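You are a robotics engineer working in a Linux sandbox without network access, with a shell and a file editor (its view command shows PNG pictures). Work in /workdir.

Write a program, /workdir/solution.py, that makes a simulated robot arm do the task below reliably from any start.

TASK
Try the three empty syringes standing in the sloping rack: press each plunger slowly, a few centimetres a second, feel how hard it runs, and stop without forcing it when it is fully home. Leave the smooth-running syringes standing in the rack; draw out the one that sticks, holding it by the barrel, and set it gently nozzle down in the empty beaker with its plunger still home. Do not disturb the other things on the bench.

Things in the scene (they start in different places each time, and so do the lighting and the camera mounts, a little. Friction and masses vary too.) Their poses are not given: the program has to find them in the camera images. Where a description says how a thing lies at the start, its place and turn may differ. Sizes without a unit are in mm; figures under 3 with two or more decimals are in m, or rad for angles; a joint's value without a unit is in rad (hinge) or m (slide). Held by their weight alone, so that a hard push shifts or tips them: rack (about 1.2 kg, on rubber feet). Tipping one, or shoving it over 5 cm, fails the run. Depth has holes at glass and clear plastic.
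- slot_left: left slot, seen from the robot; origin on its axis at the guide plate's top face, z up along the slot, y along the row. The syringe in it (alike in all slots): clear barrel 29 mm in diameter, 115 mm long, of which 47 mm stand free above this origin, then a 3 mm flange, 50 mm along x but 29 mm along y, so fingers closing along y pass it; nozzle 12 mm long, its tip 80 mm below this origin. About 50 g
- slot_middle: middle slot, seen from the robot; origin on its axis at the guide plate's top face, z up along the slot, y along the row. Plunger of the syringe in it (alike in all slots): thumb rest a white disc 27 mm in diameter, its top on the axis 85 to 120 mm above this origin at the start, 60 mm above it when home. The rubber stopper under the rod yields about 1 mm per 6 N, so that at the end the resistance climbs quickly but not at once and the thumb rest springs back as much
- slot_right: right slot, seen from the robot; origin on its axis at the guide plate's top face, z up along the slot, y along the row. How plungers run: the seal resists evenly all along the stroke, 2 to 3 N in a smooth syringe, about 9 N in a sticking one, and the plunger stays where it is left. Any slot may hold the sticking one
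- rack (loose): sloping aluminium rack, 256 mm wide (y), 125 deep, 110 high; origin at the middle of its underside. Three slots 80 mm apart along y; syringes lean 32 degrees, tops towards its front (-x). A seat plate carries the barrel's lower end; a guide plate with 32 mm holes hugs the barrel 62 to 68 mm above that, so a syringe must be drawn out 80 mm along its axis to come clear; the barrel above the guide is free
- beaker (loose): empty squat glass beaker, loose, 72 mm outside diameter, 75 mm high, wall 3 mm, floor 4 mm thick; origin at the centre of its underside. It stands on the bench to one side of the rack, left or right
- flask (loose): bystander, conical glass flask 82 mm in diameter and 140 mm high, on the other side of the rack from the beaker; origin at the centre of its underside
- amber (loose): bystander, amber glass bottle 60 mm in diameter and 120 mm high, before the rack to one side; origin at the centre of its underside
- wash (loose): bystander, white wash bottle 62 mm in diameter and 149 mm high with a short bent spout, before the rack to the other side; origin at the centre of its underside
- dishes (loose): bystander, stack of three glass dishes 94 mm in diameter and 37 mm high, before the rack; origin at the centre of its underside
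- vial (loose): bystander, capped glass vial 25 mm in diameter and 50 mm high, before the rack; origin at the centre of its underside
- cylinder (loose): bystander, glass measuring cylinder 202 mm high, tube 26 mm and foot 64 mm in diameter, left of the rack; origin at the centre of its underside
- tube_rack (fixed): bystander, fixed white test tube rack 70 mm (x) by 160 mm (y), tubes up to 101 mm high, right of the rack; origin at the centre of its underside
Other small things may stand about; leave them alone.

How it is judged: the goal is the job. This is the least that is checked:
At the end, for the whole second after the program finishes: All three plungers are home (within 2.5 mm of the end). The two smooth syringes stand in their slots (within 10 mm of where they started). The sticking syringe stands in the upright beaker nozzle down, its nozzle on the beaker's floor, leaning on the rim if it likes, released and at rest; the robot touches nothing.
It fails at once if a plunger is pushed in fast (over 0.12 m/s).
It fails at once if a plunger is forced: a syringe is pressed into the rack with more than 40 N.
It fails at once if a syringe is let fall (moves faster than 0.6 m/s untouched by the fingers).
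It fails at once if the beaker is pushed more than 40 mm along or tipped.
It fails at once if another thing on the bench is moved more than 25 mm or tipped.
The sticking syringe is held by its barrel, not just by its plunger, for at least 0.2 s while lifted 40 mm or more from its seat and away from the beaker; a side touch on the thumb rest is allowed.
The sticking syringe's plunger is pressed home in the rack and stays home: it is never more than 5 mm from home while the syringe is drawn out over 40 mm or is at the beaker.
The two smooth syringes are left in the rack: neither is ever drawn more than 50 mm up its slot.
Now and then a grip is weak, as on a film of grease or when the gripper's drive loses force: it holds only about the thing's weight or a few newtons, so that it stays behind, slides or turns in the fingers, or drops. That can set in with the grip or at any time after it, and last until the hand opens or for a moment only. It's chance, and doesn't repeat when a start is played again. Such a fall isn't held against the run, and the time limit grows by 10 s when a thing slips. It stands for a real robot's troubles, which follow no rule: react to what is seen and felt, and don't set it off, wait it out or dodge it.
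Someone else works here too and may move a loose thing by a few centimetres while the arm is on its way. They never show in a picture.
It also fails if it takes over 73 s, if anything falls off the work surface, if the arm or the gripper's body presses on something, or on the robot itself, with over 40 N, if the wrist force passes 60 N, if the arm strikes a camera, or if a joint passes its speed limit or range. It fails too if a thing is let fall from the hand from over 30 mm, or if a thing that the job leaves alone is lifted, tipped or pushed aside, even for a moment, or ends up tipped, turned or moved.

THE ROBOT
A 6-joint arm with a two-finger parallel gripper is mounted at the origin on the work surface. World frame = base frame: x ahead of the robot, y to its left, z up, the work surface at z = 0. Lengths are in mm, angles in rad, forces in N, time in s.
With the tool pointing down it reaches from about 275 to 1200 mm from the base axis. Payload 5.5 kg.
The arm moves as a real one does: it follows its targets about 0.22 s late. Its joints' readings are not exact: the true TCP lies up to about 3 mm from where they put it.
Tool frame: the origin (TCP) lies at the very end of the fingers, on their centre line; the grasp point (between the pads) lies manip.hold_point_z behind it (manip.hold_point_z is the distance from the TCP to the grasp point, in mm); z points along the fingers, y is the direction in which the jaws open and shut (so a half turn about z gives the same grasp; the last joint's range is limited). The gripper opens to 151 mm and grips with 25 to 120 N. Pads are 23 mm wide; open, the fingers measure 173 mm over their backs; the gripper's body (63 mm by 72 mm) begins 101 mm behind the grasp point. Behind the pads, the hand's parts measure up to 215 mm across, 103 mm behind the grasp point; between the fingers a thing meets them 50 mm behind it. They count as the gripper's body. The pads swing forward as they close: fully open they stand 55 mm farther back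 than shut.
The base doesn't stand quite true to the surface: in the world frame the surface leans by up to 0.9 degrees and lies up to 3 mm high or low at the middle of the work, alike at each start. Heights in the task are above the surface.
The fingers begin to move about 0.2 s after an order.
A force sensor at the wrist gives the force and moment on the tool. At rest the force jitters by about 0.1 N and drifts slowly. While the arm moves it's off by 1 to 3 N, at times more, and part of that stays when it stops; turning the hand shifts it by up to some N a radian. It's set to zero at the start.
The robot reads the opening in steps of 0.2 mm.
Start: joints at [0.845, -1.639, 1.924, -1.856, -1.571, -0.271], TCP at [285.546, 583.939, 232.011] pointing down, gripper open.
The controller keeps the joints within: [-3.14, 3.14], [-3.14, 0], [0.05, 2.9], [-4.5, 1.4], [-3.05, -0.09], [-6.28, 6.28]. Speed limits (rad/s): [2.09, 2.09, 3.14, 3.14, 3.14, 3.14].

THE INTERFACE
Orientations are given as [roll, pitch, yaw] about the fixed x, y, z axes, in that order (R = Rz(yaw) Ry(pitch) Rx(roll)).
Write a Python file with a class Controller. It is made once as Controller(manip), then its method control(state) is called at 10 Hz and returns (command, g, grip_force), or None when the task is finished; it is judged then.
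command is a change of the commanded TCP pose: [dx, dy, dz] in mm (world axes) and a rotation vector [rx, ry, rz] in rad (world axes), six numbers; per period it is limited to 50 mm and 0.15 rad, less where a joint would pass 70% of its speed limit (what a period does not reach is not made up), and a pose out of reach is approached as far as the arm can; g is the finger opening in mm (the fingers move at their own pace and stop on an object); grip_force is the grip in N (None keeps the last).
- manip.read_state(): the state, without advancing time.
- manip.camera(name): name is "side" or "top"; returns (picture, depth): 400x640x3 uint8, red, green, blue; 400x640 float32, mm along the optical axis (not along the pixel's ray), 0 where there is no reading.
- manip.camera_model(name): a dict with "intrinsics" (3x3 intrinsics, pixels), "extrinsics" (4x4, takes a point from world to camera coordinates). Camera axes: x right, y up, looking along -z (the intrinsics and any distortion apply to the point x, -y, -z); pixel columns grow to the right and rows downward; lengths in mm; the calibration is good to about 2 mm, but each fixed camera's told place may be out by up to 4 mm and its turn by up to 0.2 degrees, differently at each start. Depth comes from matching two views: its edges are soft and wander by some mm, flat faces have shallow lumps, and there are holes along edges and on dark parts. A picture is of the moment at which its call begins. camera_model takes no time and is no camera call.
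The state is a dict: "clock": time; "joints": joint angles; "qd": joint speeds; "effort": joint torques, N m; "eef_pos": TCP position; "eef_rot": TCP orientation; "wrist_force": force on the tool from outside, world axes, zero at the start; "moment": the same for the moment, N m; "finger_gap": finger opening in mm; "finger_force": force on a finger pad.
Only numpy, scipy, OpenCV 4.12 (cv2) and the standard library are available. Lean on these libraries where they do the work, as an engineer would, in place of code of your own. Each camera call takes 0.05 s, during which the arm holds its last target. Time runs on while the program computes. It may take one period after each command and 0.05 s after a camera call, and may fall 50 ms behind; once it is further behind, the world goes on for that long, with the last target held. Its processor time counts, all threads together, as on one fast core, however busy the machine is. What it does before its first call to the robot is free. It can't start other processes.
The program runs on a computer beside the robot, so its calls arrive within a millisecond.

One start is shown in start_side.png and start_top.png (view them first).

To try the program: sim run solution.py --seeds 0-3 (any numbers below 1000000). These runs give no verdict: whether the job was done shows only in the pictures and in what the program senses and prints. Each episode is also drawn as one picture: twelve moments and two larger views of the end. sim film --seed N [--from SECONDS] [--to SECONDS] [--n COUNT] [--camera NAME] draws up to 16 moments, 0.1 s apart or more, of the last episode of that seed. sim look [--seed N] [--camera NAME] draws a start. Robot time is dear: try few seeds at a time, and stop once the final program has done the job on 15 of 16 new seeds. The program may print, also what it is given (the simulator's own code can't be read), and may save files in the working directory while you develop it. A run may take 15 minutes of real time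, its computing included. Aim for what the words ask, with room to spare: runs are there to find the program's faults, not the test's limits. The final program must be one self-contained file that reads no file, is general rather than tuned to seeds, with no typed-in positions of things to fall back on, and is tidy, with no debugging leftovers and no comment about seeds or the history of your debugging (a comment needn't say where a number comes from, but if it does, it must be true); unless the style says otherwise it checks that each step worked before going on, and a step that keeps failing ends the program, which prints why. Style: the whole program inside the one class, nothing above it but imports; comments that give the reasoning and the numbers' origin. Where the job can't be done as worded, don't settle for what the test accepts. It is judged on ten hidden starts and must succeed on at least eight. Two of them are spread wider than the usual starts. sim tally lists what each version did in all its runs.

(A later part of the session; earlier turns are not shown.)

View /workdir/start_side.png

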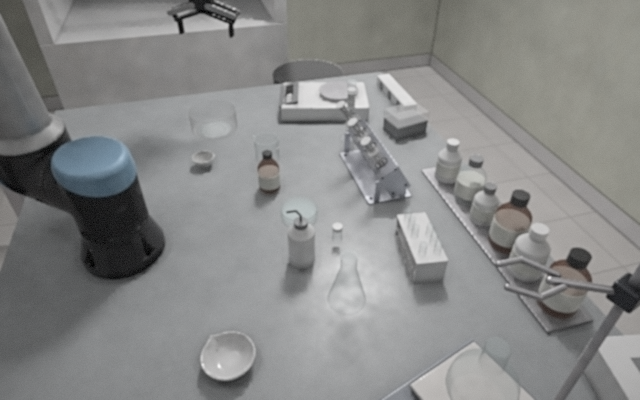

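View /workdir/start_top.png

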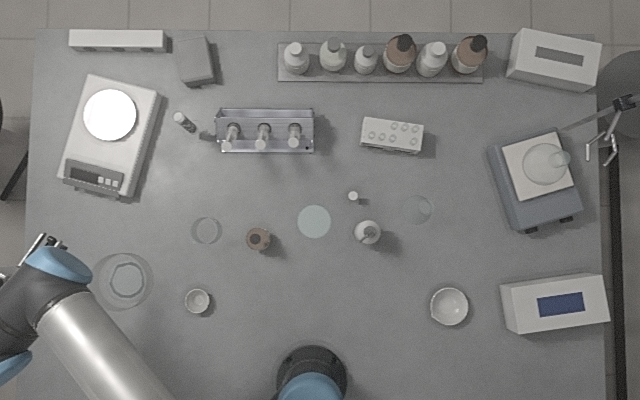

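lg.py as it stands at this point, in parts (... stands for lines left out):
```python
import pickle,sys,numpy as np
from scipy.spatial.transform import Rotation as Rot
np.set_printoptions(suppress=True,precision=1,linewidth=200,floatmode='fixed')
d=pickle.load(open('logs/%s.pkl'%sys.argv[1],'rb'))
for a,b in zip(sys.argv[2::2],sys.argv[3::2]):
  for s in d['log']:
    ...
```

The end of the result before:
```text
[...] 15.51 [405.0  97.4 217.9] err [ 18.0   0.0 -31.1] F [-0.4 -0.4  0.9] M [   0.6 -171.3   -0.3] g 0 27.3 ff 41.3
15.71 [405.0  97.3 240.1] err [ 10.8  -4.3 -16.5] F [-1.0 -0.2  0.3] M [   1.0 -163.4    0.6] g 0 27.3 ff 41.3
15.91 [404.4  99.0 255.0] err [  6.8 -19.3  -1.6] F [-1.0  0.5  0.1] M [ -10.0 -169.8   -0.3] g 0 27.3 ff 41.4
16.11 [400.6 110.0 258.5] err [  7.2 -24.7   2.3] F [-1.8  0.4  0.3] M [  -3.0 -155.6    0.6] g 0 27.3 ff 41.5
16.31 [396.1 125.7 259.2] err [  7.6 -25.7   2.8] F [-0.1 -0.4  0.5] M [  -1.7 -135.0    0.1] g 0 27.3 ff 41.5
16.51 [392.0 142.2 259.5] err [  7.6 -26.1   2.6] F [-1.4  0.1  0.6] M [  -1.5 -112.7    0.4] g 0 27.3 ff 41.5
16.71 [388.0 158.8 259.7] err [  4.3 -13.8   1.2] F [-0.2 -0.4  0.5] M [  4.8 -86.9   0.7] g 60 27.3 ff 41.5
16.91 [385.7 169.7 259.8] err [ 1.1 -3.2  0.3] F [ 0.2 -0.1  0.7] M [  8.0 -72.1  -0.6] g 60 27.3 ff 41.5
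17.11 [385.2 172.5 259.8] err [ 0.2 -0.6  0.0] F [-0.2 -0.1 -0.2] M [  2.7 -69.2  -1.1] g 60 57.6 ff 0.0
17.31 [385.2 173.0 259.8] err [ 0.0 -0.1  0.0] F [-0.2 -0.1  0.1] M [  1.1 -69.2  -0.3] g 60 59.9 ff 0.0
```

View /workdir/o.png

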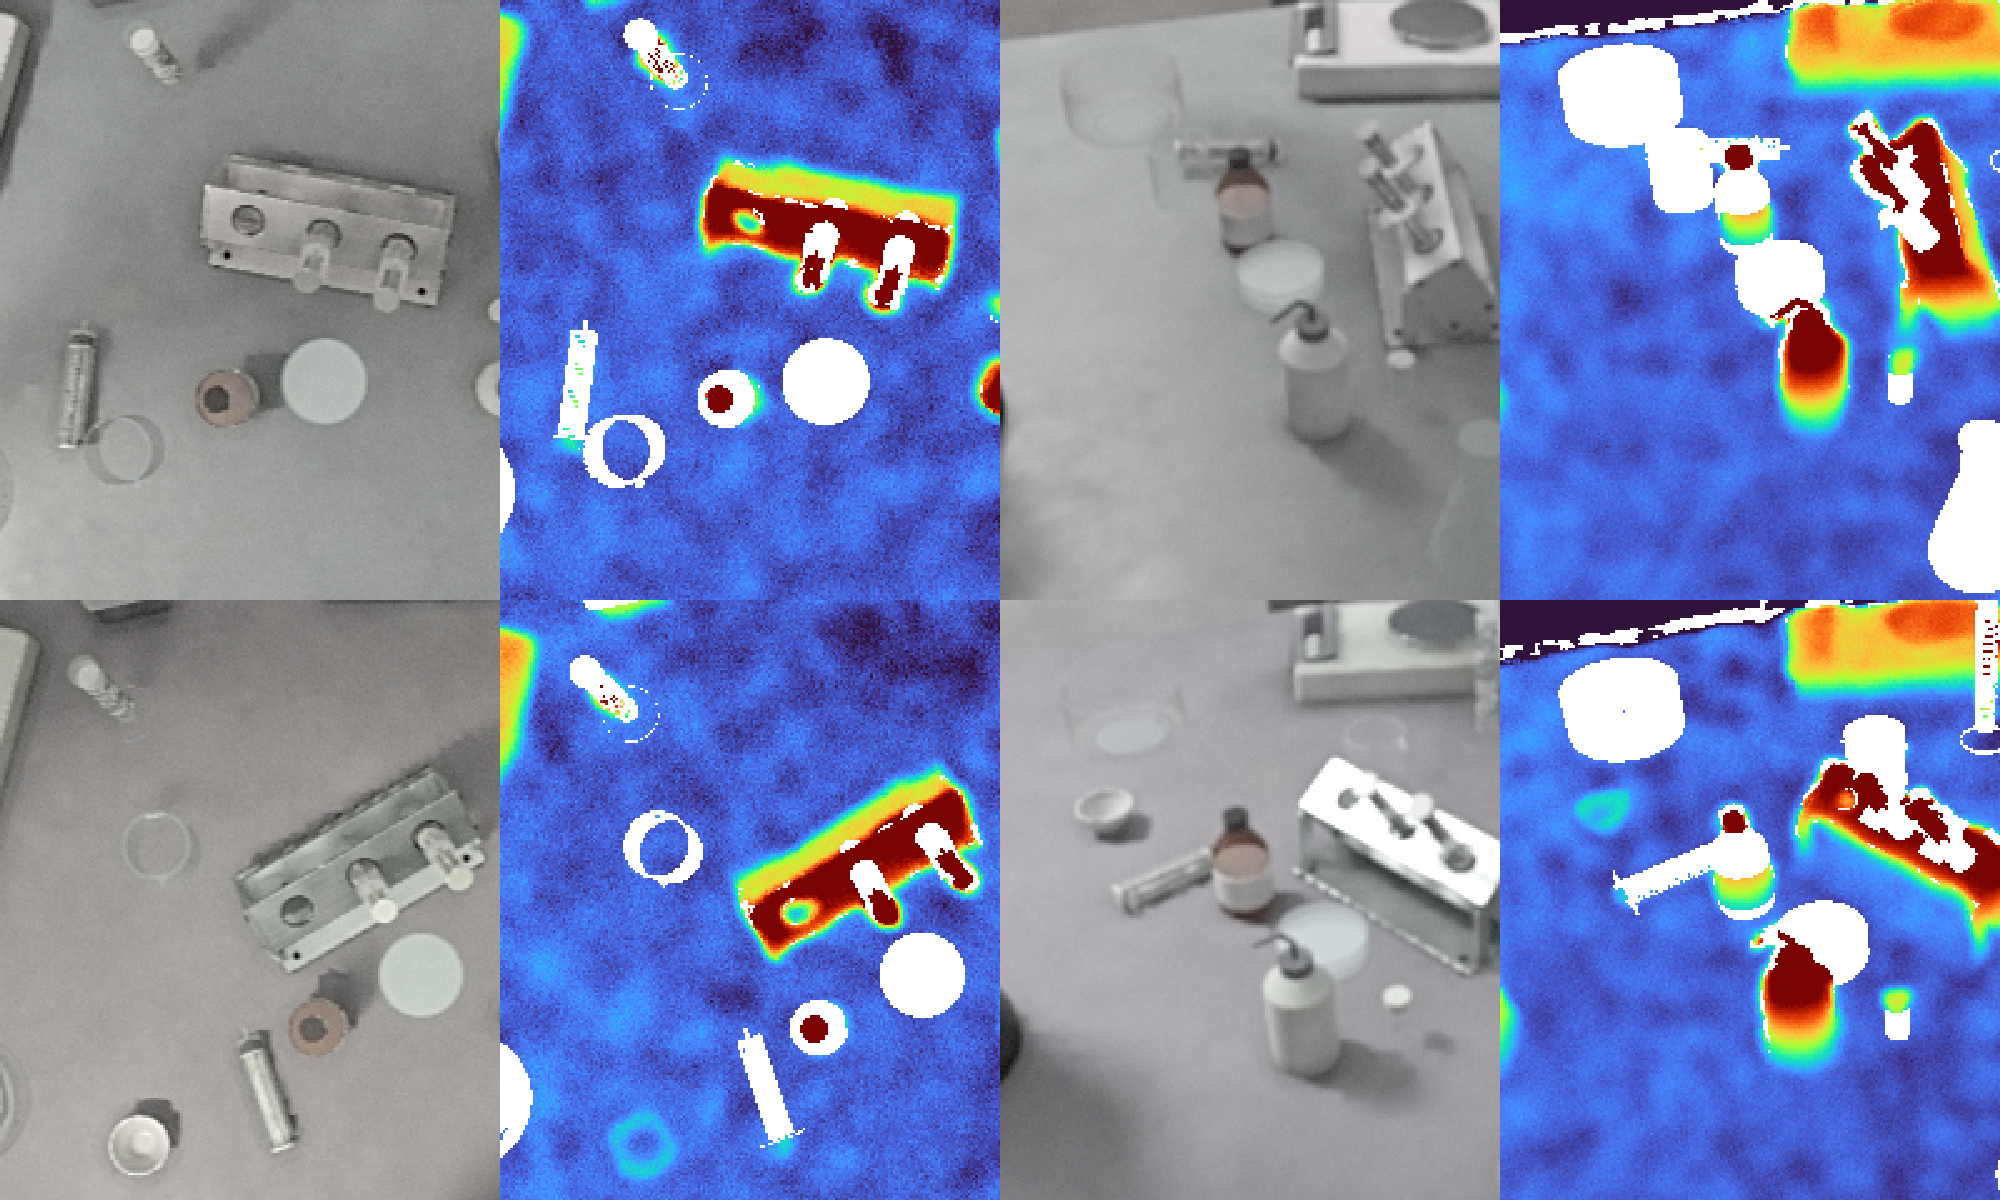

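```bash
cd /workdir; cat > solution.py <<'E'
from types import SimpleNamespace

import cv2
import numpy as np
from scipy import ndimage
from scipy.spatial import cKDTree
from scipy.spatial.transform import Rotation as Rot


class Controller:
    """Press three syringe plungers home, then move the sticking syringe to the beaker.

    Clear things leave sharp holes in the depth pictures, so the rack (by its barrels), the beaker
    and the syringe are found by fitting their known outlines to those holes. Touch then corrects
    the few mm by which cameras and arm disagree. The job is a generator that yields one command
    per period. Units are mm, rad, N and s.
    """

    class Fault(Exception):
        """The job cannot safely go on."""

    class Slip(Exception):
        """A grasp failed or was lost; the syringe has to be found and taken again."""

    DT = 0.1
    UP = np.array([0.0, 0.0, 1.0])

    # From the task. Heights along a syringe count from the top face of the guide plate.
    SLOPE = np.radians(32)
    SLOTS = {"left": 80.0, "middle": 0.0, "right": -80.0}
    HOME, BARREL_END, TIP, RADIUS = 60.0, -68.0, -80.0, 14.5
    STOPPER_RATE = 6.0
    RIM, FLOOR = 75.0, 4.0
    HALF_PAD = 11.5

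    SLOT_HEIGHT = 98.0      # slot origins above the bench, measured in the depth pictures
    HOVER = 135.0           # 15 above the highest thumb rest
    GRASP = 8.0             # some 35 of barrel between the pads, and the tips still clear the beaker's rim
    GRIP = 30.0             # ample for 50 g
    # Leaning 21 degrees with its nozzle 15 off centre, the barrel clears both the beaker's wall
    # and the opposite rim by about 5, so it is set down almost as it will rest.
    LEAN, OFF_CENTRE = np.radians(21), 15.0

    # The links are a UR10e's, which reproduce the given start pose; TOOL is wrist centre to TCP.
    SHOULDER, UPPER, FORE, OFFSET, WRIST, TOOL = 180.7, 612.7, 571.55, 174.15, 119.85, 399.0
    MOUNT = Rot.from_matrix([[0, -1, 0], [0, 0, 1], [-1, 0, 0]])
    Q_LOW = np.array([-3.14, -3.14, 0.05, -4.5, -3.05, -6.28])
    Q_HIGH = np.array([3.14, 0.0, 2.9, 1.4, -0.09, 6.28])
    Q_SPEED = np.array([2.09, 2.09, 3.14, 3.14, 3.14, 3.14])

    def __init__(self, manip):
        cv2.setNumThreads(1)
        self.manip = manip
        self.job = self.run()
        self.opening = 0.0
        self.carrying = False
        self.held_tip = self.held_axis = None   # nozzle tip and nozzle-to-plunger axis, tool frame
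        self.depth_scale = {}
        self.camera_shift = {"top": np.zeros(3), "side": np.zeros(3)}
        self.shift = np.zeros(3)                # add to a place as seen to get it as the arm feels it
        self.touches = 0
        self.rack = None                        # x, y of the middle slot and yaw, as seen
        self.beaker = None                      # x, y, as seen

    def control(self, state):
        self.state = state
        self.tcp = np.array(state["eef_pos"], float)
        self.tcp_rot = Rot.from_euler("xyz", state["eef_rot"])
        self.force = np.array(state["wrist_force"], float)
        self.gap = state["finger_gap"]
        try:
            return next(self.job, None)
        except self.Fault as fault:
            self.say(f"giving up: {fault}")
            return None

    def say(self, text):
        print(f"[{self.state['clock']:5.1f} s] {text}")

    # ------------------------------------------------------------------ the job

    def run(self):
        self.pos, self.rot = self.tcp, self.tcp_rot
        self.park = self.pos + [0, 0, 40], self.rot     # here the arm hides nothing from the cameras
        self.survey()

        drag = {}
        for slot in self.SLOTS:
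            drag[slot] = yield from self.try_plunger(slot)
        runner_up, slot = sorted(drag, key=drag.get)[1:]
        if drag[slot] - drag[runner_up] < 2.5:          # some 6 N are expected between them
            raise self.Fault("no plunger runs clearly harder than the others")
        self.say(f"the {slot} syringe sticks")

        place, lying = "rack", None
        for _ in range(4):
            try:
                if place == "rack":
                    yield from self.take_from_rack(slot)
                else:
                    yield from self.take_from_bench(*lying)
                yield from self.set_in_beaker()
            except self.Slip as slip:
                self.say(slip)
                yield from self.back_off()
            place, lying = yield from self.locate_syringe(slot)
            self.say(f"the syringe is seen: {place}")
            if place == "beaker":
                return
        raise self.Fault("four tries did not get the syringe into the beaker")

    def survey(self):
        top, side = self.look("top", 4), self.look("side", 3)
        self.rack, self.beaker = self.find_rack(top), self.find_beaker(top)
        if self.rack is None or self.beaker is None:
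            raise self.Fault(f"the {'rack' if self.rack is None else 'beaker'} is not in sight")
        # Both cameras are told a few mm wrong; the rack ties the side camera to the top one.
        other = self.fit_rack(side, self.rack, 12)[0]
        if abs(other[2] - self.rack[2]) < 0.02:
            self.camera_shift["side"] = np.r_[(self.rack - other)[:2], 0]
            side = self.look("side", 3)
        self.first_view = top
        self.clutter = self.map_clutter(top, side)

    def back_off(self):
        """Take the empty hand straight back, and above everything on the bench."""
        self.opening = 50.0
        yield from self.settle()
        yield from self.wait(0.3)
        rise = 225 - self.pos[2]
        if rise > 0:
            back = self.rot.apply(-self.UP)
            for way in (back * min(rise / back[2], 150), self.UP * rise):
                if self.reachable(self.pos + way, self.rot):
                    yield from self.move(self.pos + way, self.rot, 200)
                    break
        yield from self.settle()

    def locate_syringe(self, slot):
        """Look from where the arm is and, failing that, with the arm out of the way."""
        for parked in (False, True):
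            if parked:
                yield from self.travel(*self.park)
                yield from self.settle()
            top = self.look("top")
            self.track_beaker(top)
            if self.stands_in_beaker(top):
                return "beaker", None
            self.track_rack(top)
            if self.stands_in_slot(top, slot):
                return "rack", None
            lying = self.find_lying(top)
            if lying is not None:
                return "bench", lying
        raise self.Fault("the syringe is neither in its slot, in the beaker nor flat on the bench")

    # ------------------------------------------------------------------ at the rack

    def slope_frame(self, yaw):
        return Rot.from_euler("z", yaw) * Rot.from_euler("y", -self.SLOPE)

    def slot_pose(self, slot):
        frame = self.slope_frame(self.rack[2])
        return np.r_[self.rack[:2], self.SLOT_HEIGHT] + self.shift + frame.apply([0, self.SLOTS[slot], 0]), frame

    def go_to_slot(self, slot):
        """Hover on the slot's axis, jaws along the row, and make sure the rack is still there.

        The hand lies along the axis unless that takes the wrist too near the base; then it is
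        eased towards upright. Returns that angle.
        """
        for _ in range(4):
            origin, frame = self.slot_pose(slot)
            axis = frame.apply(self.UP)
            for ease in np.radians(np.arange(0, 27, 2)):
                rot = frame * Rot.from_euler("YX", [ease, np.pi])
                if self.reachable(origin + (self.HOVER + 20) * axis, rot):
                    break
            else:
                raise self.Fault("the rack is out of reach")
            hover = origin + self.HOVER * axis
            if np.linalg.norm(hover - self.pos) > 170:
                # Come in from above: a plunger may stand 200 high, as does the measuring cylinder.
                yield from self.travel(hover + [0, 0, 25], rot)
            yield from self.move(hover, rot)
            yield from self.settle()
            moved = self.track_rack(self.look("top"))
            if moved is None:
                yield from self.travel(*self.park)
                yield from self.settle()
                if self.track_rack(self.look("top")) is None:
                    raise self.Fault("the rack is no longer in sight")
            elif not moved:
                return ease
        raise self.Fault("the rack's place could not be confirmed")

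    def try_plunger(self, slot):
        """Press one plunger home with the shut fingertips and return its running force."""
        self.opening = 0.0
        drag = 0.0
        for _ in range(3):
            ease = yield from self.go_to_slot(slot)
            origin, frame = self.slot_pose(slot)
            axis = frame.apply(self.UP)
            origin = origin + self.HALF_PAD * np.sin(ease) * axis   # an eased hand leads with an edge
            rest, goal, stroke = self.force, self.HOVER, []
            while True:
                height, push = (self.tcp - origin) @ axis, (self.force - rest) @ axis
                # Every plunger is running between 82 and 68, and none is at its end yet.
                if self.HOME + 8 < height < 82:
                    stroke.append(push)
                if len(stroke) >= 4:
                    running = np.median(stroke)
                else:
                    running = 9.0
                if push > running + 6 or height < self.HOME - 9:
                    break
                # The arm runs on for about 0.2 s: at 8 mm/s that adds under 10 N on the stopper.
                goal -= self.DT * (30 if goal > self.HOME + 6 else 8)
                yield self.step(origin + goal * axis, self.rot)
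            yield self.step(origin + (height + 3) * axis, self.rot)
            yield from self.move(origin + self.HOVER * axis, self.rot)

            if len(stroke) >= 4:
                drag = max(drag, running)
            error = height + (push - running) / self.STOPPER_RATE - self.HOME
            if push > running + 6 and abs(error) < (4 if self.touches else 8):
                self.say(f"{slot} plunger runs at {drag:.1f} N and is home ({error:+.1f} mm from where expected)")
                # Share the error out mostly to the plan position, which is less sure than the height.
                share = axis * [3, 3, 1]
                self.touches += 1
                self.shift += error / self.touches * share / (share @ axis)
                return drag
            self.say(f"{slot} plunger: stopped {error:+.1f} mm from home at {push:.1f} N")
        raise self.Fault(f"the {slot} plunger could not be pressed home")

    def take_from_rack(self, slot):
        """Reach down the axis past thumb rest and flange, grip the barrel and draw it out."""
        self.opening = 60.0     # 15 to spare on each side of the barrel, 24 to its neighbours
        ease = yield from self.go_to_slot(slot)
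        origin, frame = self.slot_pose(slot)
        axis = frame.apply(self.UP)
        depth = self.GRASP + self.HALF_PAD * np.sin(ease)
        # An eased hand crosses the axis at a slant: centre it on the gripped length.
        seat = origin + depth * axis - frame.apply([20 * np.tan(ease), 0, 0])
        yield from self.move(seat + 75 * axis, self.rot)
        if (yield from self.move(seat, self.rot, 60, self.pushed(6))):
            raise self.Slip("the fingers met something on the way to the barrel")
        centred = yield from self.close_on_barrel()
        self.shift += centred
        self.note_held(origin + centred + self.TIP * axis, axis)

        seat, blocked = self.pos, self.pushed(12)

        def failing():
            # Under a firm grip the barrel reads 27.7 and the thumb rest 2 less. A loss of grip
            # force is worth turning back for only while the guide plate still holds the barrel.
            return blocked() or self.gap < 26.7 or self.grip_is_weak() and (self.tcp - seat) @ axis < 45

        # 140 frees the nozzle even of a syringe that has slid to the very fingertips.
        if (yield from self.move(seat + 140 * axis, self.rot, 90, failing, settle=False)):
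            yield from self.settle()
            if self.gap > 12:
                drawn = (self.pos - seat) @ axis
                yield from self.move(seat + min(drawn, 55) * axis, self.rot, 60)
                yield from self.move(seat, self.rot, 12, self.pushed(3))
            raise self.Slip("the grip failed while drawing the syringe out")
        self.carrying = True

    def close_on_barrel(self):
        """Close slowly, giving way to the first finger that touches; returns how far the hand gave.

        Some 4 N sideways are enough to slide the rack, so the jaws must not do the centring.
        """
        jaw, start, rest = self.rot.apply([0, 1, 0]), self.pos, self.force
        for _ in range(60):
            if self.gap < 30.5:
                break
            side = (self.force - rest) @ jaw
            if abs(side) > 0.7 and self.gap > 31.5 and self.state["finger_force"] > 0.1:
                self.opening = self.gap + 2
                yield self.step(self.pos + jaw * np.sign(side) * min(self.gap / 2 - self.RADIUS, 7), self.rot)
                yield from self.wait(0.4)
                rest = self.force
            else:
                self.opening = max(self.opening - 1.5, 24)
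                yield from self.wait(self.DT)
        centred = self.pos - start
        for _ in range(3):
            self.opening = 0.0
            # The pads swing forward by about a millimetre as they tighten.
            yield self.step(self.pos + self.rot.apply([0, 0, -0.7]), self.rot)
            yield from self.wait(0.4)
            if not 26.7 < self.gap < 30.5:
                raise self.Slip(f"the fingers closed to {self.gap:.1f} mm, not on the barrel")
            if not self.grip_is_weak():
                return centred
            self.say("the grip is weak: taking it afresh")
            self.opening = 40.0
            yield self.step(self.pos + self.rot.apply([0, 0, 0.7]), self.rot)
            yield from self.wait(0.5)
            for self.opening in np.arange(36, 27, -2.0):
                yield from self.wait(self.DT)
        raise self.Slip("the grip stays weak")

    def grip_is_weak(self):
        return self.state["finger_force"] < self.GRIP / 2

    def note_held(self, tip, axis):
        self.held_tip = self.rot.inv().apply(tip - self.pos) * [1, 0, 1]    # the jaws centre it in y
        self.held_axis = self.rot.inv().apply(axis)

    # ------------------------------------------------------------------ after a drop

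    def take_from_bench(self, origin, axis):
        """Grip a lying syringe just below its flange, the hand slanted towards the plunger end.

        The more slant now, the nearer upright the hand is when the syringe stands in the beaker.
        """
        self.opening = 48.0
        origin = origin + self.shift * [1, 1, 0]
        options = []
        for slant in np.radians([33, 22, 12]):
            for half_turn in (0, np.pi):
                rot = Rot.from_euler("ZYXZ"[:3], [np.arctan2(axis[1], axis[0]), slant, np.pi]) * Rot.from_euler("z", half_turn)
                back = rot.apply(-self.UP)
                for along in (15, 8):       # any higher and the pads would meet the flange
                    pos = origin + along * axis - 6 * back
                    if all(self.reachable(pos + d * back, rot) for d in (0, 110)):
                        room = min(self.room(pos + d * back, rot) for d in (0, 40, 80))
                        merit = min(room, 12) + 10 * slant + along / 5 - self.joint_travel(pos, rot)
                        options.append((merit, room, pos, rot))
        if not options or max(option[1] for option in options) < 0:
            raise self.Fault("there is no room to pick up the dropped syringe")
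        _, _, pos, rot = max((option for option in options if option[1] >= 0), key=lambda option: option[0])
        back = rot.apply(-self.UP)
        above = pos + 110 * back
        yield from self.travel(np.r_[above[:2], 230], rot)
        yield from self.move(above, rot)
        yield from self.move(pos + 35 * back, rot, 150)
        # Feel for the bench; then leave room for the pads, which swing 4 forward as they close.
        yield from self.move(pos + 5 * back, rot, 40, self.pushed(3))
        yield from self.move(pos - 14 * back, rot, 8, self.pushed(2.5))
        if (self.tcp - pos) @ back > 6:
            raise self.Slip("the fingers met something above the bench")
        yield from self.move(self.pos + 6 * back, rot, 40)
        centred = yield from self.close_on_barrel()
        self.note_held(origin + centred + self.TIP * axis, axis)
        self.carrying = True
        yield from self.move(self.pos + 20 * self.UP, rot, 80, settle=False)

    # ------------------------------------------------------------------ at the beaker

    def set_in_beaker(self):
        rot, lean = self.choose_set_down()
        # The nozzle waits at 140, so that it clears the rim even if the syringe has slid.
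        target = self.over_beaker(rot, lean, 140, 4)
        yield from self.carry(target, rot)
        for _ in range(5):
            yield from self.move(self.over_beaker(rot, lean, 140, 4), rot, 200)
            yield from self.settle()
            top, side = self.look("top"), self.look("side", 2)
            shifted, moved = self.track_held(top, side), self.track_beaker(top)
            if moved is None:
                # The hand may be hiding it: step back along the lean and look again.
                yield from self.move(self.pos + 70 * rot.apply(-self.UP) * [1, 1, 0] / np.hypot(*rot.apply(self.UP)[:2]) + [0, 0, 70], rot)
                yield from self.settle()
                moved = self.track_beaker(self.look("top"))
                if moved is None:
                    raise self.Fault("the beaker is no longer in sight")
                yield from self.move(self.over_beaker(rot, lean, 210, 4), rot)
            if shifted or moved:
                rot, lean = self.choose_set_down()
            elif (yield from self.lower_into_beaker(rot, lean)):
                break
        else:
            raise self.Fault("the syringe could not be lowered into the beaker")

        self.carrying = False
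        for self.opening in np.arange(28, 48, 2.0):
            yield from self.wait(self.DT)
        yield from self.wait(0.4)
        # Straight back along the fingers, which thereby stay either side of the flange.
        yield from self.move(self.pos + 100 * rot.apply(-self.UP), rot, 120)
        yield from self.settle()

    def over_beaker(self, rot, lean, height, off_centre):
        """The TCP position that puts the nozzle at this height, off centre away from the lean."""
        return np.r_[self.beaker, height] + self.shift - off_centre * lean - rot.apply(self.held_tip)

    def choose_set_down(self):
        """Choose the hand's orientation at the beaker; returns it and the way the syringe leans.

        Best is a hand that leans towards the robot and a little outwards, since the top camera
        then sees the beaker past it, provided that this is in reach and clear of other things.
        """
        turn = np.arctan2(self.held_axis[0], -self.held_axis[2])
        wanted = Rot.from_euler("z", -0.35 * np.sign(self.beaker[1])).apply([-0.4, 0, 0.92])
        best = None
        for heading in np.radians(np.arange(0, 360, 15)):
            lean = np.array([np.cos(heading), np.sin(heading), 0])
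            for half_turn in (0, np.pi):
                rot = (Rot.from_euler("ZYZ", [heading, self.LEAN, half_turn])
                       * Rot.from_euler("YX", [-turn, np.pi]))
                back = rot.apply(-self.UP)
                if back[2] < 0.5 or back @ wanted < 0.6:
                    continue
                low = self.over_beaker(rot, lean, self.FLOOR, self.OFF_CENTRE)
                if self.reachable(low, rot) and self.reachable(low + 100 * back, rot):
                    merit = (min(self.room(low, rot, self.beaker), 25) / 10
                             - 4 * np.linalg.norm(back - wanted) - 0.5 * self.joint_travel(low, rot))
                    if best is None or merit > best[0]:
                        best = merit, rot, lean
        if best is None:
            raise self.Fault("the beaker is out of reach")
        return best[1:]

    def carry(self, target, rot):
        """Cross to above the target with the nozzle 45 over what is on the way, in case it slides."""
        ends = np.array([self.pos + self.rot.apply(self.held_tip), target + rot.apply(self.held_tip)])
        way = cKDTree(np.linspace(ends[0, :2], ends[1, :2], 30) - self.shift[:2])
        below = self.clutter[way.query(self.clutter[:, :2])[0] < 70]
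        height = max(below[:, 2].max(initial=0) + 45, ends[:, 2].max())
        yield from self.move(self.pos + (height - ends[0, 2]) * self.UP, self.rot)
        yield from self.move(target + (height - ends[1, 2]) * self.UP, rot)

    def lower_into_beaker(self, rot, lean):
        """Stand the nozzle on the floor and bring the barrel to the rim; False if it met something else."""
        floor = self.over_beaker(rot, lean, self.FLOOR, self.OFF_CENTRE)
        yield from self.move(self.over_beaker(rot, lean, self.RIM + 15, 4), rot, 120, settle=False)
        # Cameras and arm leave the floor's height unsure by some mm: the last 12 go by feel.
        touched = (yield from self.move(floor + 12 * self.UP, rot, 35, self.pushed(3))
                   ) or (yield from self.move(floor - 8 * self.UP, rot, 7, self.pushed(1.5)))
        yield from self.settle()
        height = (self.pos - floor)[2]
        self.say(f"nozzle {'touched' if touched else 'felt nothing'} {height:+.1f} mm from the expected floor")
        # A syringe can slide at most some 45 before it drops: a higher touch is the rim.
        if height > 48:
            yield from self.move(self.over_beaker(rot, lean, 140, 4), rot, 120)
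            return False
        # The wrist moment feels a side touch of a few tenths of a newton, which leaves the beaker put.
        hinge = np.cross(self.UP, lean)
        yield from self.move(self.pos + 0.5 * self.UP, rot)
        yield from self.wait(0.3)
        rest = self.state["moment"] @ hinge
        start = self.pos
        felt = yield from self.move(self.pos + 10 * lean, rot, 8, lambda: abs(self.state["moment"] @ hinge - rest) > 0.1)
        self.say(f"rim {felt} {(self.pos - start) @ lean:.1f}")
        return True

    # ------------------------------------------------------------------ motion

    def step(self, pos, rot):
        """The command that takes the target to this pose."""
        if self.carrying and self.gap < 12:
            self.carrying = False
            raise self.Slip("the syringe dropped from the fingers")
        change = pos - self.pos
        change *= min(1, 45 / (np.linalg.norm(change) + 1e-9))      # the limit is 50 a period
        command = np.r_[change, (rot * self.rot.inv()).as_rotvec()]
        self.pos, self.rot = self.pos + change, rot
        return command, float(self.opening), self.GRIP

    def wait(self, seconds):
        for _ in range(round(seconds / self.DT)):
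            yield self.step(self.pos, self.rot)

    def arrived(self):
        return np.abs(self.state["qd"]).max() < 0.015 and np.linalg.norm(self.tcp - self.pos) < 1

    def settle(self):
        for _ in range(12):
            if self.arrived():
                return
            yield from self.wait(self.DT)
        # The robot has cut a command short, and does not make that up: count on from where it is.
        self.say(f"resync {self.tcp - self.pos}")
        self.pos, self.rot = self.tcp, self.tcp_rot

    def pushed(self, limit):
        """A test for the wrist force having changed by this much from now."""
        rest = self.force
        return lambda: np.linalg.norm(self.force - rest) > limit

    def travel(self, pos, rot):
        """A long move with the fingertips above the tallest thing, the 202 high cylinder."""
        if self.pos[2] < 225:
            yield from self.move(np.r_[self.pos[:2], 230], self.rot)
        yield from self.move(pos, rot)

    def move(self, pos, rot, speed=350.0, stop=None, settle=True):
        """Move to a pose. With a stop test, halt and return True as soon as it holds."""
        poses = self.plan(pos, rot, speed)
        bumped = self.pushed(25)
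        for k in range(len(poses) + (6 if stop and settle else 0)):
            if stop and stop():
                yield self.step(self.tcp, self.rot)
                return True
            if bumped():
                yield self.step(self.tcp, self.rot)
                raise self.Fault("the hand ran into something")
            if k >= len(poses) and self.arrived():
                break
            yield self.step(*poses[min(k, len(poses) - 1)])
        return False

    def plan(self, pos, rot, speed):
        """One pose per period, along a straight line where the arm can follow one."""
        pos0, rot0 = self.pos, self.rot
        q0, q1 = self.inverse(pos0, rot0), self.inverse(pos, rot)
        if q0 is None or q1 is None:
            raise self.Fault("a pose is out of reach")
        length, turn = np.linalg.norm(pos - pos0), (rot * rot0.inv()).as_rotvec()

        def straight(u):
            return pos0 + u * (pos - pos0), Rot.from_rotvec(u * turn) * rot0

        def swung(u):   # round the base as the joints go, at the straight line's height
            point, turned = self.forward(q0 + u * (q1 - q0))
            return np.r_[point[:2], straight(u)[0][2]], turned

        marks = np.linspace(0, 1, 9)
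        path = straight if all(self.reachable(*straight(u), margin=20) for u in marks[1:-1]) else swung
        joints = [self.inverse(*path(u)) for u in marks]
        if any(q is None for q in joints):
            raise self.Fault("a path is out of reach")
        # Half the joints' speed and 1 rad/s of turn keep well below where commands are cut short.
        joint_time = 8 * np.abs(np.diff(np.unwrap(joints, axis=0), axis=0) / (0.5 * self.Q_SPEED)).max()
        cruise = max(length / speed, np.linalg.norm(turn), joint_time, self.DT)
        steps, ramp = int(np.ceil(cruise / self.DT)), int(np.clip(np.ceil(length / cruise / 80), 1, 5))
        return [path(u) for u in np.cumsum(np.convolve(np.ones(steps), np.ones(ramp))) / (steps * ramp)]

    def forward(self, q):
        yaw = Rot.from_euler("z", q[0])
        wrist = yaw * Rot.from_euler("y", q[1:4].sum())
        rot = wrist * Rot.from_euler("ZY", [-q[4], q[5]]) * self.MOUNT
        reach = self.UPPER * np.exp(-1j * q[1]) + self.FORE * np.exp(-1j * (q[1] + q[2]))
        centre = yaw.apply([reach.real, self.OFFSET, self.SHOULDER + reach.imag]) - wrist.apply(self.WRIST * self.UP)
        return centre + rot.apply(self.TOOL * self.UP), rot

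    def inverse(self, pos, rot):
        """Joint angles on the start's branch (elbow up, wrist down), or None."""
        centre = pos - rot.apply(self.TOOL * self.UP)
        radius = np.hypot(*centre[:2])
        if radius <= self.OFFSET:
            return None
        q1 = np.arctan2(centre[1], centre[0]) - np.arcsin(self.OFFSET / radius)
        pitch, bend, q6 = (Rot.from_euler("z", -q1) * rot * self.MOUNT.inv()).as_euler("YZY")
        x = np.sqrt(radius ** 2 - self.OFFSET ** 2) + self.WRIST * np.sin(pitch)
        z = centre[2] - self.SHOULDER + self.WRIST * np.cos(pitch)
        cos3 = (x * x + z * z - self.UPPER ** 2 - self.FORE ** 2) / (2 * self.UPPER * self.FORE)
        if abs(cos3) >= 1:
            return None
        q3 = np.arccos(cos3)
        q2 = -np.arctan2(z, x) - np.angle(self.UPPER + self.FORE * np.exp(1j * q3))
        return np.array([q1, q2, q3, pitch - q2 - q3, -bend, np.unwrap([self.state["joints"][5], q6])[1]])

    def reachable(self, pos, rot, margin=40):
        """Within the joints' ranges, the wrist keeping a margin from the shoulder singularity."""
        q = self.inverse(pos, rot)
        radius = np.hypot(*(pos - rot.apply(self.TOOL * self.UP))[:2])
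        return (q is not None and radius > self.OFFSET + margin
                and (q > self.Q_LOW + 0.1).all() and (q < self.Q_HIGH - 0.1).all())

    def joint_travel(self, pos, rot):
        return np.abs(self.inverse(pos, rot) - self.state["joints"]).max()

    def room(self, pos, rot, ignore=None):
        """Clearance between the clutter and the hand, opened to 48, taken as a set of spheres."""
        # Sideways, behind the TCP and radius, for pads, links, body and wrist.
        spheres = np.array([(24, 8, 12), (24, 28, 12), (24, 48, 12), (34, 72, 18), (42, 96, 20), (48, 120, 22),
                            (30, 160, 36), (0, 220, 45), (0, 300, 50), (0, 380, 60)], float)
        spheres = np.r_[spheres, spheres * [-1, 1, 1]]
        centres = pos - self.shift + rot.apply(np.c_[np.zeros(len(spheres)), spheres[:, 0], -spheres[:, 1]])
        clutter = self.clutter[np.abs(self.clutter[:, :2] - pos[:2]).max(1) < 300]
        if ignore is not None:
            clutter = clutter[np.linalg.norm(clutter[:, :2] - ignore, axis=1) > 55]
        return (cKDTree(clutter, balanced_tree=False).query(centres)[0] - spheres[:, 2]).min()

    # ------------------------------------------------------------------ vision: tools

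    def look(self, name, frames=3):
        """Average some depth frames. Holes at edges flicker; those at glass are in every frame."""
        model = self.manip.camera_model(name)
        stack = np.array([self.manip.camera(name)[1] for _ in range(frames)])
        count = (stack > 0).sum(0)
        depth = (stack.sum(0) / np.maximum(count, 1)).astype(np.float32)
        matrix = model["intrinsics"] @ np.diag([1, -1, -1]) @ model["extrinsics"][:3]
        matrix[:, 3] -= matrix[:, :3] @ self.camera_shift[name]
        eye = np.linalg.solve(matrix[:, :3], -matrix[:, 3])
        rows, cols = np.indices(depth.shape)
        rays = (np.dstack([cols, rows, np.ones_like(rows)]) @ np.linalg.inv(matrix[:, :3]).T).astype(np.float32)
        if name not in self.depth_scale:
            # Depth is out by up to 1 % at each start: scale it so that the bench lies at zero.
            height = eye[2] + rays[..., 2] * depth
            self.depth_scale[name] = float(eye[2] / (eye[2] - np.median(height[np.abs(height) < 25])))
        depth *= self.depth_scale[name]
        height = np.where(count > 0, eye[2] + rays[..., 2] * depth, 0).astype(np.float32)
        hole = cv2.GaussianBlur((count == 0).astype(np.float32), (0, 0), 0.6)
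        return SimpleNamespace(eye=eye, matrix=matrix, rays=rays, depth=depth, height=height, hole=hole)

    @staticmethod
    def project(view, points):
        seen = points @ view.matrix[:, :3].T + view.matrix[:, 3]
        return (seen[..., :2] / seen[..., 2:]).astype(np.float32), seen[..., 2]

    def sample(self, view, image, points):
        """The image's values where an (m, n, 3) array of points appears."""
        return cv2.remap(image, self.project(view, points)[0], None, cv2.INTER_LINEAR)

    @staticmethod
    def at_height(view, rays, height):
        return view.eye + rays * (height - view.eye[2]) / rays[..., 2:]

    @staticmethod
    def grid(*axes):
        return np.stack(np.meshgrid(*axes, indexing="ij"), -1).reshape(-1, len(axes)).astype(float)

    def refine(self, score, start, span, rounds=3):
        """Maximise a score on ever finer grids; scores read off pixels are too rough for gradients."""
        steps = self.grid(*[np.linspace(-1, 1, 7)] * len(start))
        for shrink in 0.35 ** np.arange(rounds):
            tries = start + steps * span * shrink
            scores = score(tries)
            start = tries[scores.argmax()]
        return start, scores.max()

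    def map_clutter(self, *views):
        """Points of the space over the bench that no camera sees through, which takes in the glass."""
        cells = self.grid(np.arange(150, 950, 8), np.arange(-600, 600, 8), np.arange(30, 211, 10)).reshape(-1, 19, 3)
        free = np.zeros(cells.shape[:2], bool)
        for view in views:
            free |= self.sample(view, cv2.medianBlur(view.depth, 3), cells) > self.project(view, cells)[1] + 8
        points = cells[~free]
        # By the time the map is used the plungers are home, and nothing on the rack is over 160.
        return points[~(self.near_rack(points) & (points[:, 2] > 160))]

    def near_rack(self, points):
        local = Rot.from_euler("z", -self.rack[2]).apply(points - np.r_[self.rack[:2], 0])
        return (np.abs(local[:, :2]) < [95, 140]).all(1)

    # ------------------------------------------------------------------ vision: the rack

    def find_rack(self, top):
        """Search for a sloping plate with three glass spots; the middle slot is itself such a spot."""
        seeds = ndimage.maximum_filter(np.abs(top.height - self.SLOT_HEIGHT) < 17, 13) & (top.hole > 0.9)
        spots = self.at_height(top, top.rays[::2, ::2][seeds[::2, ::2]], self.SLOT_HEIGHT)
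        yaws = np.radians(np.arange(-88, 89, 4))
        if self.rack is not None:
            # The middle slot may be empty or hidden by now, so try every place near the last one.
            spots = np.r_[self.rack[:2], self.SLOT_HEIGHT] + self.grid(*[np.arange(-66, 67, 6)] * 2, [0])
            yaws = self.rack[2] + np.radians(np.arange(-24, 25, 4))
        if not len(spots):
            return None
        metal = self.grid([-15, 0, 15], [-115, -105, -50, -40, -30, 30, 40, 50, 105, 115], [0])
        glass = self.grid([-8, 8], [-88, -72, -8, 8, 72, 88], [0])
        best, pose = -1, None
        for yaw in yaws:
            frame = self.slope_frame(yaw)
            plate = frame.apply(metal) + spots[:, None]
            miss = self.sample(top, top.depth, plate) - self.project(top, plate)[1]
            score = (np.clip(1 - (miss / 12) ** 2, 0, 1).mean(1)
                     + self.sample(top, top.hole, frame.apply(glass) + spots[:, None]).mean(1))
            if score.max() > best:
                best, pose = score.max(), np.r_[spots[score.argmax(), :2], yaw]
        pose, quality = self.fit_rack(top, pose, 8)
        self.say(f"rack score {best:.2f} {quality:.2f} {pose.round(2)}")
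        # In full view the rack scores about 1.85 and 0.6.
        return pose if best > 1.2 and quality > 0.3 else None

    def fit_rack(self, view, pose, span):
        """Fit the three barrels' outlines against the guide plate: hole within, depth without."""
        frame, inner, outer = self.slope_frame(pose[2]), [], []
        edge = np.r_[self.grid(np.linspace(-1, 1, 11), [0]), self.grid([-1, 1], [5, 10, 15, 20, 25])]
        for y in self.SLOTS.values():
            eye = frame.inv().apply(view.eye - np.r_[pose[:2], self.SLOT_HEIGHT]) - [0, y, 0]
            angle = np.arctan2(eye[1], eye[0]) + edge[:, 0] * np.pi / 2
            for points, radius in ((inner, self.RADIUS - 2), (outer, self.RADIUS + 2)):
                points.extend(np.c_[radius * np.cos(angle), y + radius * np.sin(angle), edge[:, 1]])

        def score(poses):
            turns = self.slope_frame(poses[:, 2]).as_matrix().transpose(0, 2, 1)
            origins = np.insert(poses[:, :2], 2, self.SLOT_HEIGHT, axis=1)[:, None]
            within, without = (self.sample(view, view.hole, np.array(p) @ turns + origins) for p in (inner, outer))
            return (within - without).mean(1)

        return self.refine(score, pose, span * np.array([1, 1, 0.01]), 4)

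    def track_rack(self, top):
        """Follow the rack. Returns whether it has moved, or None if it is not seen."""
        pose = self.find_rack(top)
        if pose is None:
            return None
        change = pose - self.rack
        if np.abs(change * [1, 1, 80]).max() < 2.5:
            return False
        self.say(f"the rack has moved {np.hypot(*change[:2]):.0f} mm and {np.degrees(change[2]):.0f} degrees")
        self.clutter[self.near_rack(self.clutter), :2] += change[:2]
        self.rack = pose
        return True

    # ------------------------------------------------------------------ vision: the beaker

    def beaker_score(self, top, hole, near_to):
        """A score for beaker centres. From above its wall is a ring of holes; its floor has depth."""
        middle = self.RIM / 2
        spots = self.grid(*[np.arange(-66, 67, 2.5)] * 2)
        slant = (top.eye[:2] - near_to) / (top.eye[2] - middle) * middle
        # How near to and far from the axis each sight line is between floor and rim.
        along = np.clip(spots @ slant / (slant @ slant + 1e-9), -1, 1)
        near = np.linalg.norm(spots - along[:, None] * slant, axis=1)
        far = np.maximum(np.linalg.norm(spots - slant, axis=1), np.linalg.norm(spots + slant, axis=1))
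        parts = spots[(near < 36) & (far > 33)], spots[(near > 36) & (near < 42)], spots[far < 33][::2]

        def score(centres):
            wall, around, floor = (
                self.sample(top, hole, np.insert(p + centres[:, None], 2, middle, axis=2)).mean(1) for p in parts)
            return wall - (around + floor) / 2

        return score

    def find_beaker(self, top):
        """Try each patch of bench that is enclosed by holes."""
        count, labels, stats, _ = cv2.connectedComponentsWithStats((top.hole < 0.15).astype(np.uint8), connectivity=4)
        best, centre = 0.45, None       # the beaker scores about 0.7, other glassware under 0.3
        for k in range(1, count):
            if 40 < stats[k, cv2.CC_STAT_AREA] < 700 and abs(np.median(top.height[labels == k])) < 15:
                guess = self.at_height(top, top.rays[labels == k].mean(0), self.RIM / 2)[:2]
                fit, quality = self.refine(self.beaker_score(top, top.hole, guess), guess, 12)
                if quality > best:
                    best, centre = quality, fit
        return centre

    def track_beaker(self, top):
        """Follow the beaker. Returns whether it has moved, or None if it is not seen."""
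        # What the hand and the syringe in it cover counts neither for nor against.
        hidden = ndimage.maximum_filter(top.height > 105, 7).astype(np.uint8)
        if self.carrying:
            ends = self.tcp - self.shift + self.tcp_rot.apply(self.held_tip + np.outer([15, 140], self.held_axis))
            cv2.line(hidden, *map(tuple, self.project(top, ends)[0].round().astype(int).tolist()), 1, 15)
        hole = np.where(hidden, np.float32(0.4), top.hole)
        tries = self.beaker + self.grid(*[np.arange(-72, 73, 6)] * 2)
        guess = tries[self.beaker_score(top, hole, self.beaker)(tries).argmax()]
        centre, quality = self.refine(self.beaker_score(top, hole, guess), guess, 6)
        change = centre - self.beaker
        self.say(f"beaker score {quality:.2f} {change.round(1)}")
        if quality < 0.33:
            return None
        if np.hypot(*change) < 3:
            return False
        self.say(f"the beaker has moved {np.hypot(*change):.0f} mm")
        self.clutter[np.linalg.norm(self.clutter[:, :2] - self.beaker, axis=1) < 55, :2] += change
        self.beaker = centre
        return True

    # ------------------------------------------------------------------ vision: the syringe

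    def outline_score(self, view, tips, axes, length, band):
        """How well the nozzle end of a barrel, for each tip and axis, outlines a hole."""
        def unit(vectors):
            return vectors / np.linalg.norm(vectors, axis=1, keepdims=True)

        sight = unit(tips - view.eye)
        across = unit(np.cross(axes, sight))
        onward = np.cross(across, sight)                    # towards the nozzle, as the camera sees it
        bulge = np.cross(across, axes) * np.sign((axes * sight).sum(1, keepdims=True))
        end = tips + (self.BARREL_END - self.TIP) * axes
        edges = [(end + d * axes + side * self.RADIUS * across, side * across)
                 for d in np.linspace(5, length, 6) for side in (-1, 1)]
        for t in np.radians([45, 55, 65, 70, 110, 115, 125, 135]):      # either side of the nozzle
            edges.append((end + self.RADIUS * (np.cos(t) * across + np.sin(t) * bulge), onward))
        points, outward = (np.stack(part, 1) for part in zip(*edges))
        return (self.sample(view, view.hole, points - band * outward)
                - self.sample(view, view.hole, points + band * outward)).mean(1)

    def track_held(self, *views):
        """Measure how the syringe has slid and turned between the pads; True if it has."""
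        pad = np.array([0, 0, -self.manip.hold_point_z])
        pivot = self.held_tip + (pad - self.held_tip) @ self.held_axis * self.held_axis

        def held(tries):
            turns = Rot.from_euler("y", tries[:, 0])
            axes = turns.apply(self.held_axis)
            return pivot + turns.apply(self.held_tip - pivot) - tries[:, 1:] * axes, axes

        def score(tries):
            tips, axes = held(tries)
            tips, axes = self.tcp - self.shift + self.tcp_rot.apply(tips), self.tcp_rot.apply(axes)
            return np.mean([self.outline_score(view, tips, axes, 45, 4.5) for view in views], axis=0)

        tries = self.grid(np.radians(np.arange(-75, 76, 2.5)), np.arange(-9, 55, 3))
        fit, quality = self.refine(score, tries[score(tries).argmax()], np.array([0.04, 3]), 2)
        # Within the cameras' own error of about 4 mm it counts as not having moved.
        unmoved = score(self.grid(np.linspace(-0.04, 0.04, 5), np.linspace(-4, 4, 5))).max()
        self.say(f"held {fit.round(2)} {quality:.2f} {unmoved:.2f}")
        if quality < 0.4 or quality < unmoved + 0.1:
            return False
        self.say(f"the syringe has slid {fit[1]:.0f} mm and turned {np.degrees(fit[0]):.0f} degrees in the fingers")
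        self.held_tip, self.held_axis = (part[0] for part in held(fit[None]))
        return True

    def stands_in_slot(self, top, slot):
        origin, frame = self.slot_pose(slot)
        barrel = origin - self.shift + frame.apply(self.grid([0], [-8, 0, 8], [0, 10, 20]))
        return self.sample(top, top.hole, barrel[None]).mean() > 0.8

    def stands_in_beaker(self, top):
        """Nozzle down in the beaker, it shows as a thumb rest 120 to 145 high, over or near the rim."""
        new = (np.abs(top.height - 128) < 25) & (top.height > self.first_view.height + 40)
        new &= ~ndimage.maximum_filter(top.height > 165, 7)     # not the blurred edge of the hand
        points = top.eye + top.rays[new] * top.depth[new][:, None]
        count = (np.linalg.norm(points[:, :2] - self.beaker, axis=1) < 70).sum()
        self.say(f"thumb pixels {count}")
        return count >= 15      # the disc covers some 80 pixels

    def find_lying(self, top):
        """A syringe flat on the bench, among the holes that were not there at first: (origin, axis)."""
        new = ndimage.minimum_filter((top.hole > 0.6) & (self.first_view.hole < 0.5), 3)
        spots = self.at_height(top, top.rays[::2, ::2][new[::2, ::2]], self.RADIUS)
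        if not len(spots):
            return None
        half = 59.0     # barrel and flange together are 118 long
        inside = self.grid(np.linspace(2 - half, half - 5, 12), [-11, 11], [0])
        outside = np.r_[self.grid(np.linspace(-45, 45, 8), [-19, 19], [0]), self.grid([-half - 4, half + 4], [-10, -7, 7, 10], [0])]
        # Glass that stood there before says nothing either way.
        hole = np.where(self.first_view.hole > 0.5, np.float32(0.5), top.hole)

        def placed(local, poses):
            turns = Rot.from_euler("z", poses[:, 2]).as_matrix().transpose(0, 2, 1)
            return local @ turns + np.insert(poses[:, :2], 2, self.RADIUS, axis=1)[:, None]

        def score(poses):
            around = placed(outside, poses)
            raised = np.clip(self.sample(top, top.height, around) / 50 - 0.4, 0, 1)
            return self.sample(top, hole, placed(inside, poses)).mean(1) - (self.sample(top, hole, around) + raised).mean(1)

        tries = [np.c_[spots[:, :2], np.full(len(spots), yaw)] for yaw in np.radians(np.arange(0, 180, 6))]
        tries = np.array([poses[score(poses).argmax()] for poses in tries])
        pose, quality = self.refine(score, tries[score(tries).argmax()], np.array([6, 6, 0.08]))
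        # The opaque thumb rest stands up beyond one end; beyond the other there is bare bench.
        beyond = self.grid([half + 3, half + 6, half + 9], [-9, -6, 6, 9], [0])
        ahead, behind = (np.minimum(self.sample(top, top.height, placed(beyond * sign, pose[None])), 30).mean() for sign in (1, -1))
        self.say(f"lying {pose.round(2)} {quality:.2f} {ahead:.1f} {behind:.1f}")
        if quality < 0.6:
            return None
        axis = np.array([np.cos(pose[2]), np.sin(pose[2]), 0]) * np.sign(ahead - behind)
        return np.r_[pose[:2], self.RADIUS] - (self.BARREL_END + half) * axis, axis
E
cat > off.py <<'E'
import pickle,sys,numpy as np,cv2,time,importlib
from u import load
from solution import Controller,Rot,SimpleNamespace
np.set_printoptions(suppress=True,precision=2)
class M:
    hold_point_z=18.
    def __init__(s,d): s.d=d;s.k=0
    def camera_model(s,n): return s.d[n+'_model']
    def camera(s,n): s.k+=1; return s.d[n][s.k%4]
def mk(i):
    d=load(i);c=Controller(M(d));c.state=d['state'];c.survey();return c
def view(v):
    dep=v['depth'].astype('f4');a,b=np.indices(dep.shape);rays=(np.dstack([b,a,b*0+1])@np.linalg.inv(v['matrix'][:,:3]).T).astype('f4')
    return SimpleNamespace(eye=v['eye'],matrix=v['matrix'],rays=rays,depth=dep,height=np.where(dep>0,v['eye'][2]+rays[...,2]*dep,0).astype('f4'),hole=cv2.GaussianBlur((dep==0).astype('f4'),(0,0),.6))
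if __name__=='__main__':
  ims=[]
  for i in range(12):
    t=time.process_time();c=mk(i);t1=time.process_time()
    c.held_tip=np.array([0,0,88.]);c.held_axis=np.array([0,0,-1.])
    rot,lean=c.choose_set_down();print(i,c.beaker,c.camera_shift['side'],len(c.clutter),lean,rot.apply([0,0,-1]),round(c.room(c.over_beaker(rot,lean,4,15),rot,c.beaker)),'t %.2f %.2f'%(t1-t,time.process_time()-t1))
    h=np.zeros((100,150));P=c.clutter;np.maximum.at(h,(((949-P[:,0])//8).astype(int),((599-P[:,1])//8).astype(int)),P[:,2]);ims.append(cv2.applyColorMap((h*1.2).astype('u1'),cv2.COLORMAP_TURBO))
  cv2.imwrite('o.png',cv2.resize(np.vstack([np.hstack(ims[i:i+4]) for i in(0,4,8)]),None,fx=3,fy=3,interpolation=0))
  for f,i in(('95971',0),('15845',4)):
    c=mk(i);d=pickle.load(open('logs/%s.pkl'%f,'rb'));t=time.process_time();print(c.find_lying(view(d['views'][-2])),time.process_time()-t)
E
python3 off.py | grep -v "rack score"
```

View /workdir/o.png

```text
0 [331.29 311.21] [7.34 0.32 0.  ] 25717 [0.97 0.26 0.  ] [0.35 0.09 0.93] 26 t 0.19 0.19
1 [357.59 290.03] [ 4.91 -4.98  0.  ] 26216 [-1.  0.  0.] [-0.36  0.    0.93] 18 t 0.20 0.17
2 [ 392.58 -302.45] [  4.32 -11.19   0.  ] 25295 [-0.97 -0.26  0.  ] [-0.35 -0.09  0.93] 25 t 0.18 0.16
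3 [ 518.98 -187.15] [ 3.26 -0.17  0.  ] 24950 [-0.87 -0.5   0.  ] [-0.31 -0.18  0.93] 37 t 0.18 0.12
4 [535.13 288.5 ] [-1.08 11.68  0.  ] 24912 [-0.87  0.5   0.  ] [-0.31  0.18  0.93] 22 t 0.18 0.20
5 [ 444.81 -228.19] [ 1.08 -2.75  0.  ] 26043 [-0.97 -0.26  0.  ] [-0.35 -0.09  0.93] 47 t 0.18 0.14
6 [566.9  339.52] [-0.76 -5.08  0.  ] 24980 [-0.87  0.5   0.  ] [-0.31  0.18  0.93] 25 t 0.24 0.18
7 [451.13 225.87] [4.64 3.43 0.  ] 25688 [-0.97  0.26  0.  ] [-0.35  0.09  0.93] 51 t 0.22 0.16
8 [408.78 208.11] [ 4.66 -7.75  0.  ] 26194 [0.26 0.97 0.  ] [0.09 0.35 0.93] 38 t 0.22 0.19
9 [ 548.95 -393.17] [12.   -0.91  0.  ] 25380 [-0.97 -0.26  0.  ] [-0.35 -0.09  0.93] 82 t 0.20 0.17
10 [ 525.28 -353.78] [  3.26 -10.11   0.  ] 25850 [-0.97 -0.26  0.  ] [-0.35 -0.09  0.93] 30 t 0.22 0.16
11 [381.17 357.77] [-3.83 -7.36  0.  ] 22151 [-0.87  0.5   0.  ] [-0.31  0.18  0.93] 27 t 0.21 0.11
[  0.0 s] lying [384.04 368.49   3.02] 0.89 18.6 0.3
(array([375.11, 369.61,  14.5 ]), array([-0.99,  0.12,  0.  ])) 0.03636864599999967
[  0.0 s] lying [267.45 180.61   0.32] 0.89 3.2 14.2
(array([258.9, 177.8,  14.5]), array([-0.95, -0.31, -0.  ])) 0.03207569699999979
```

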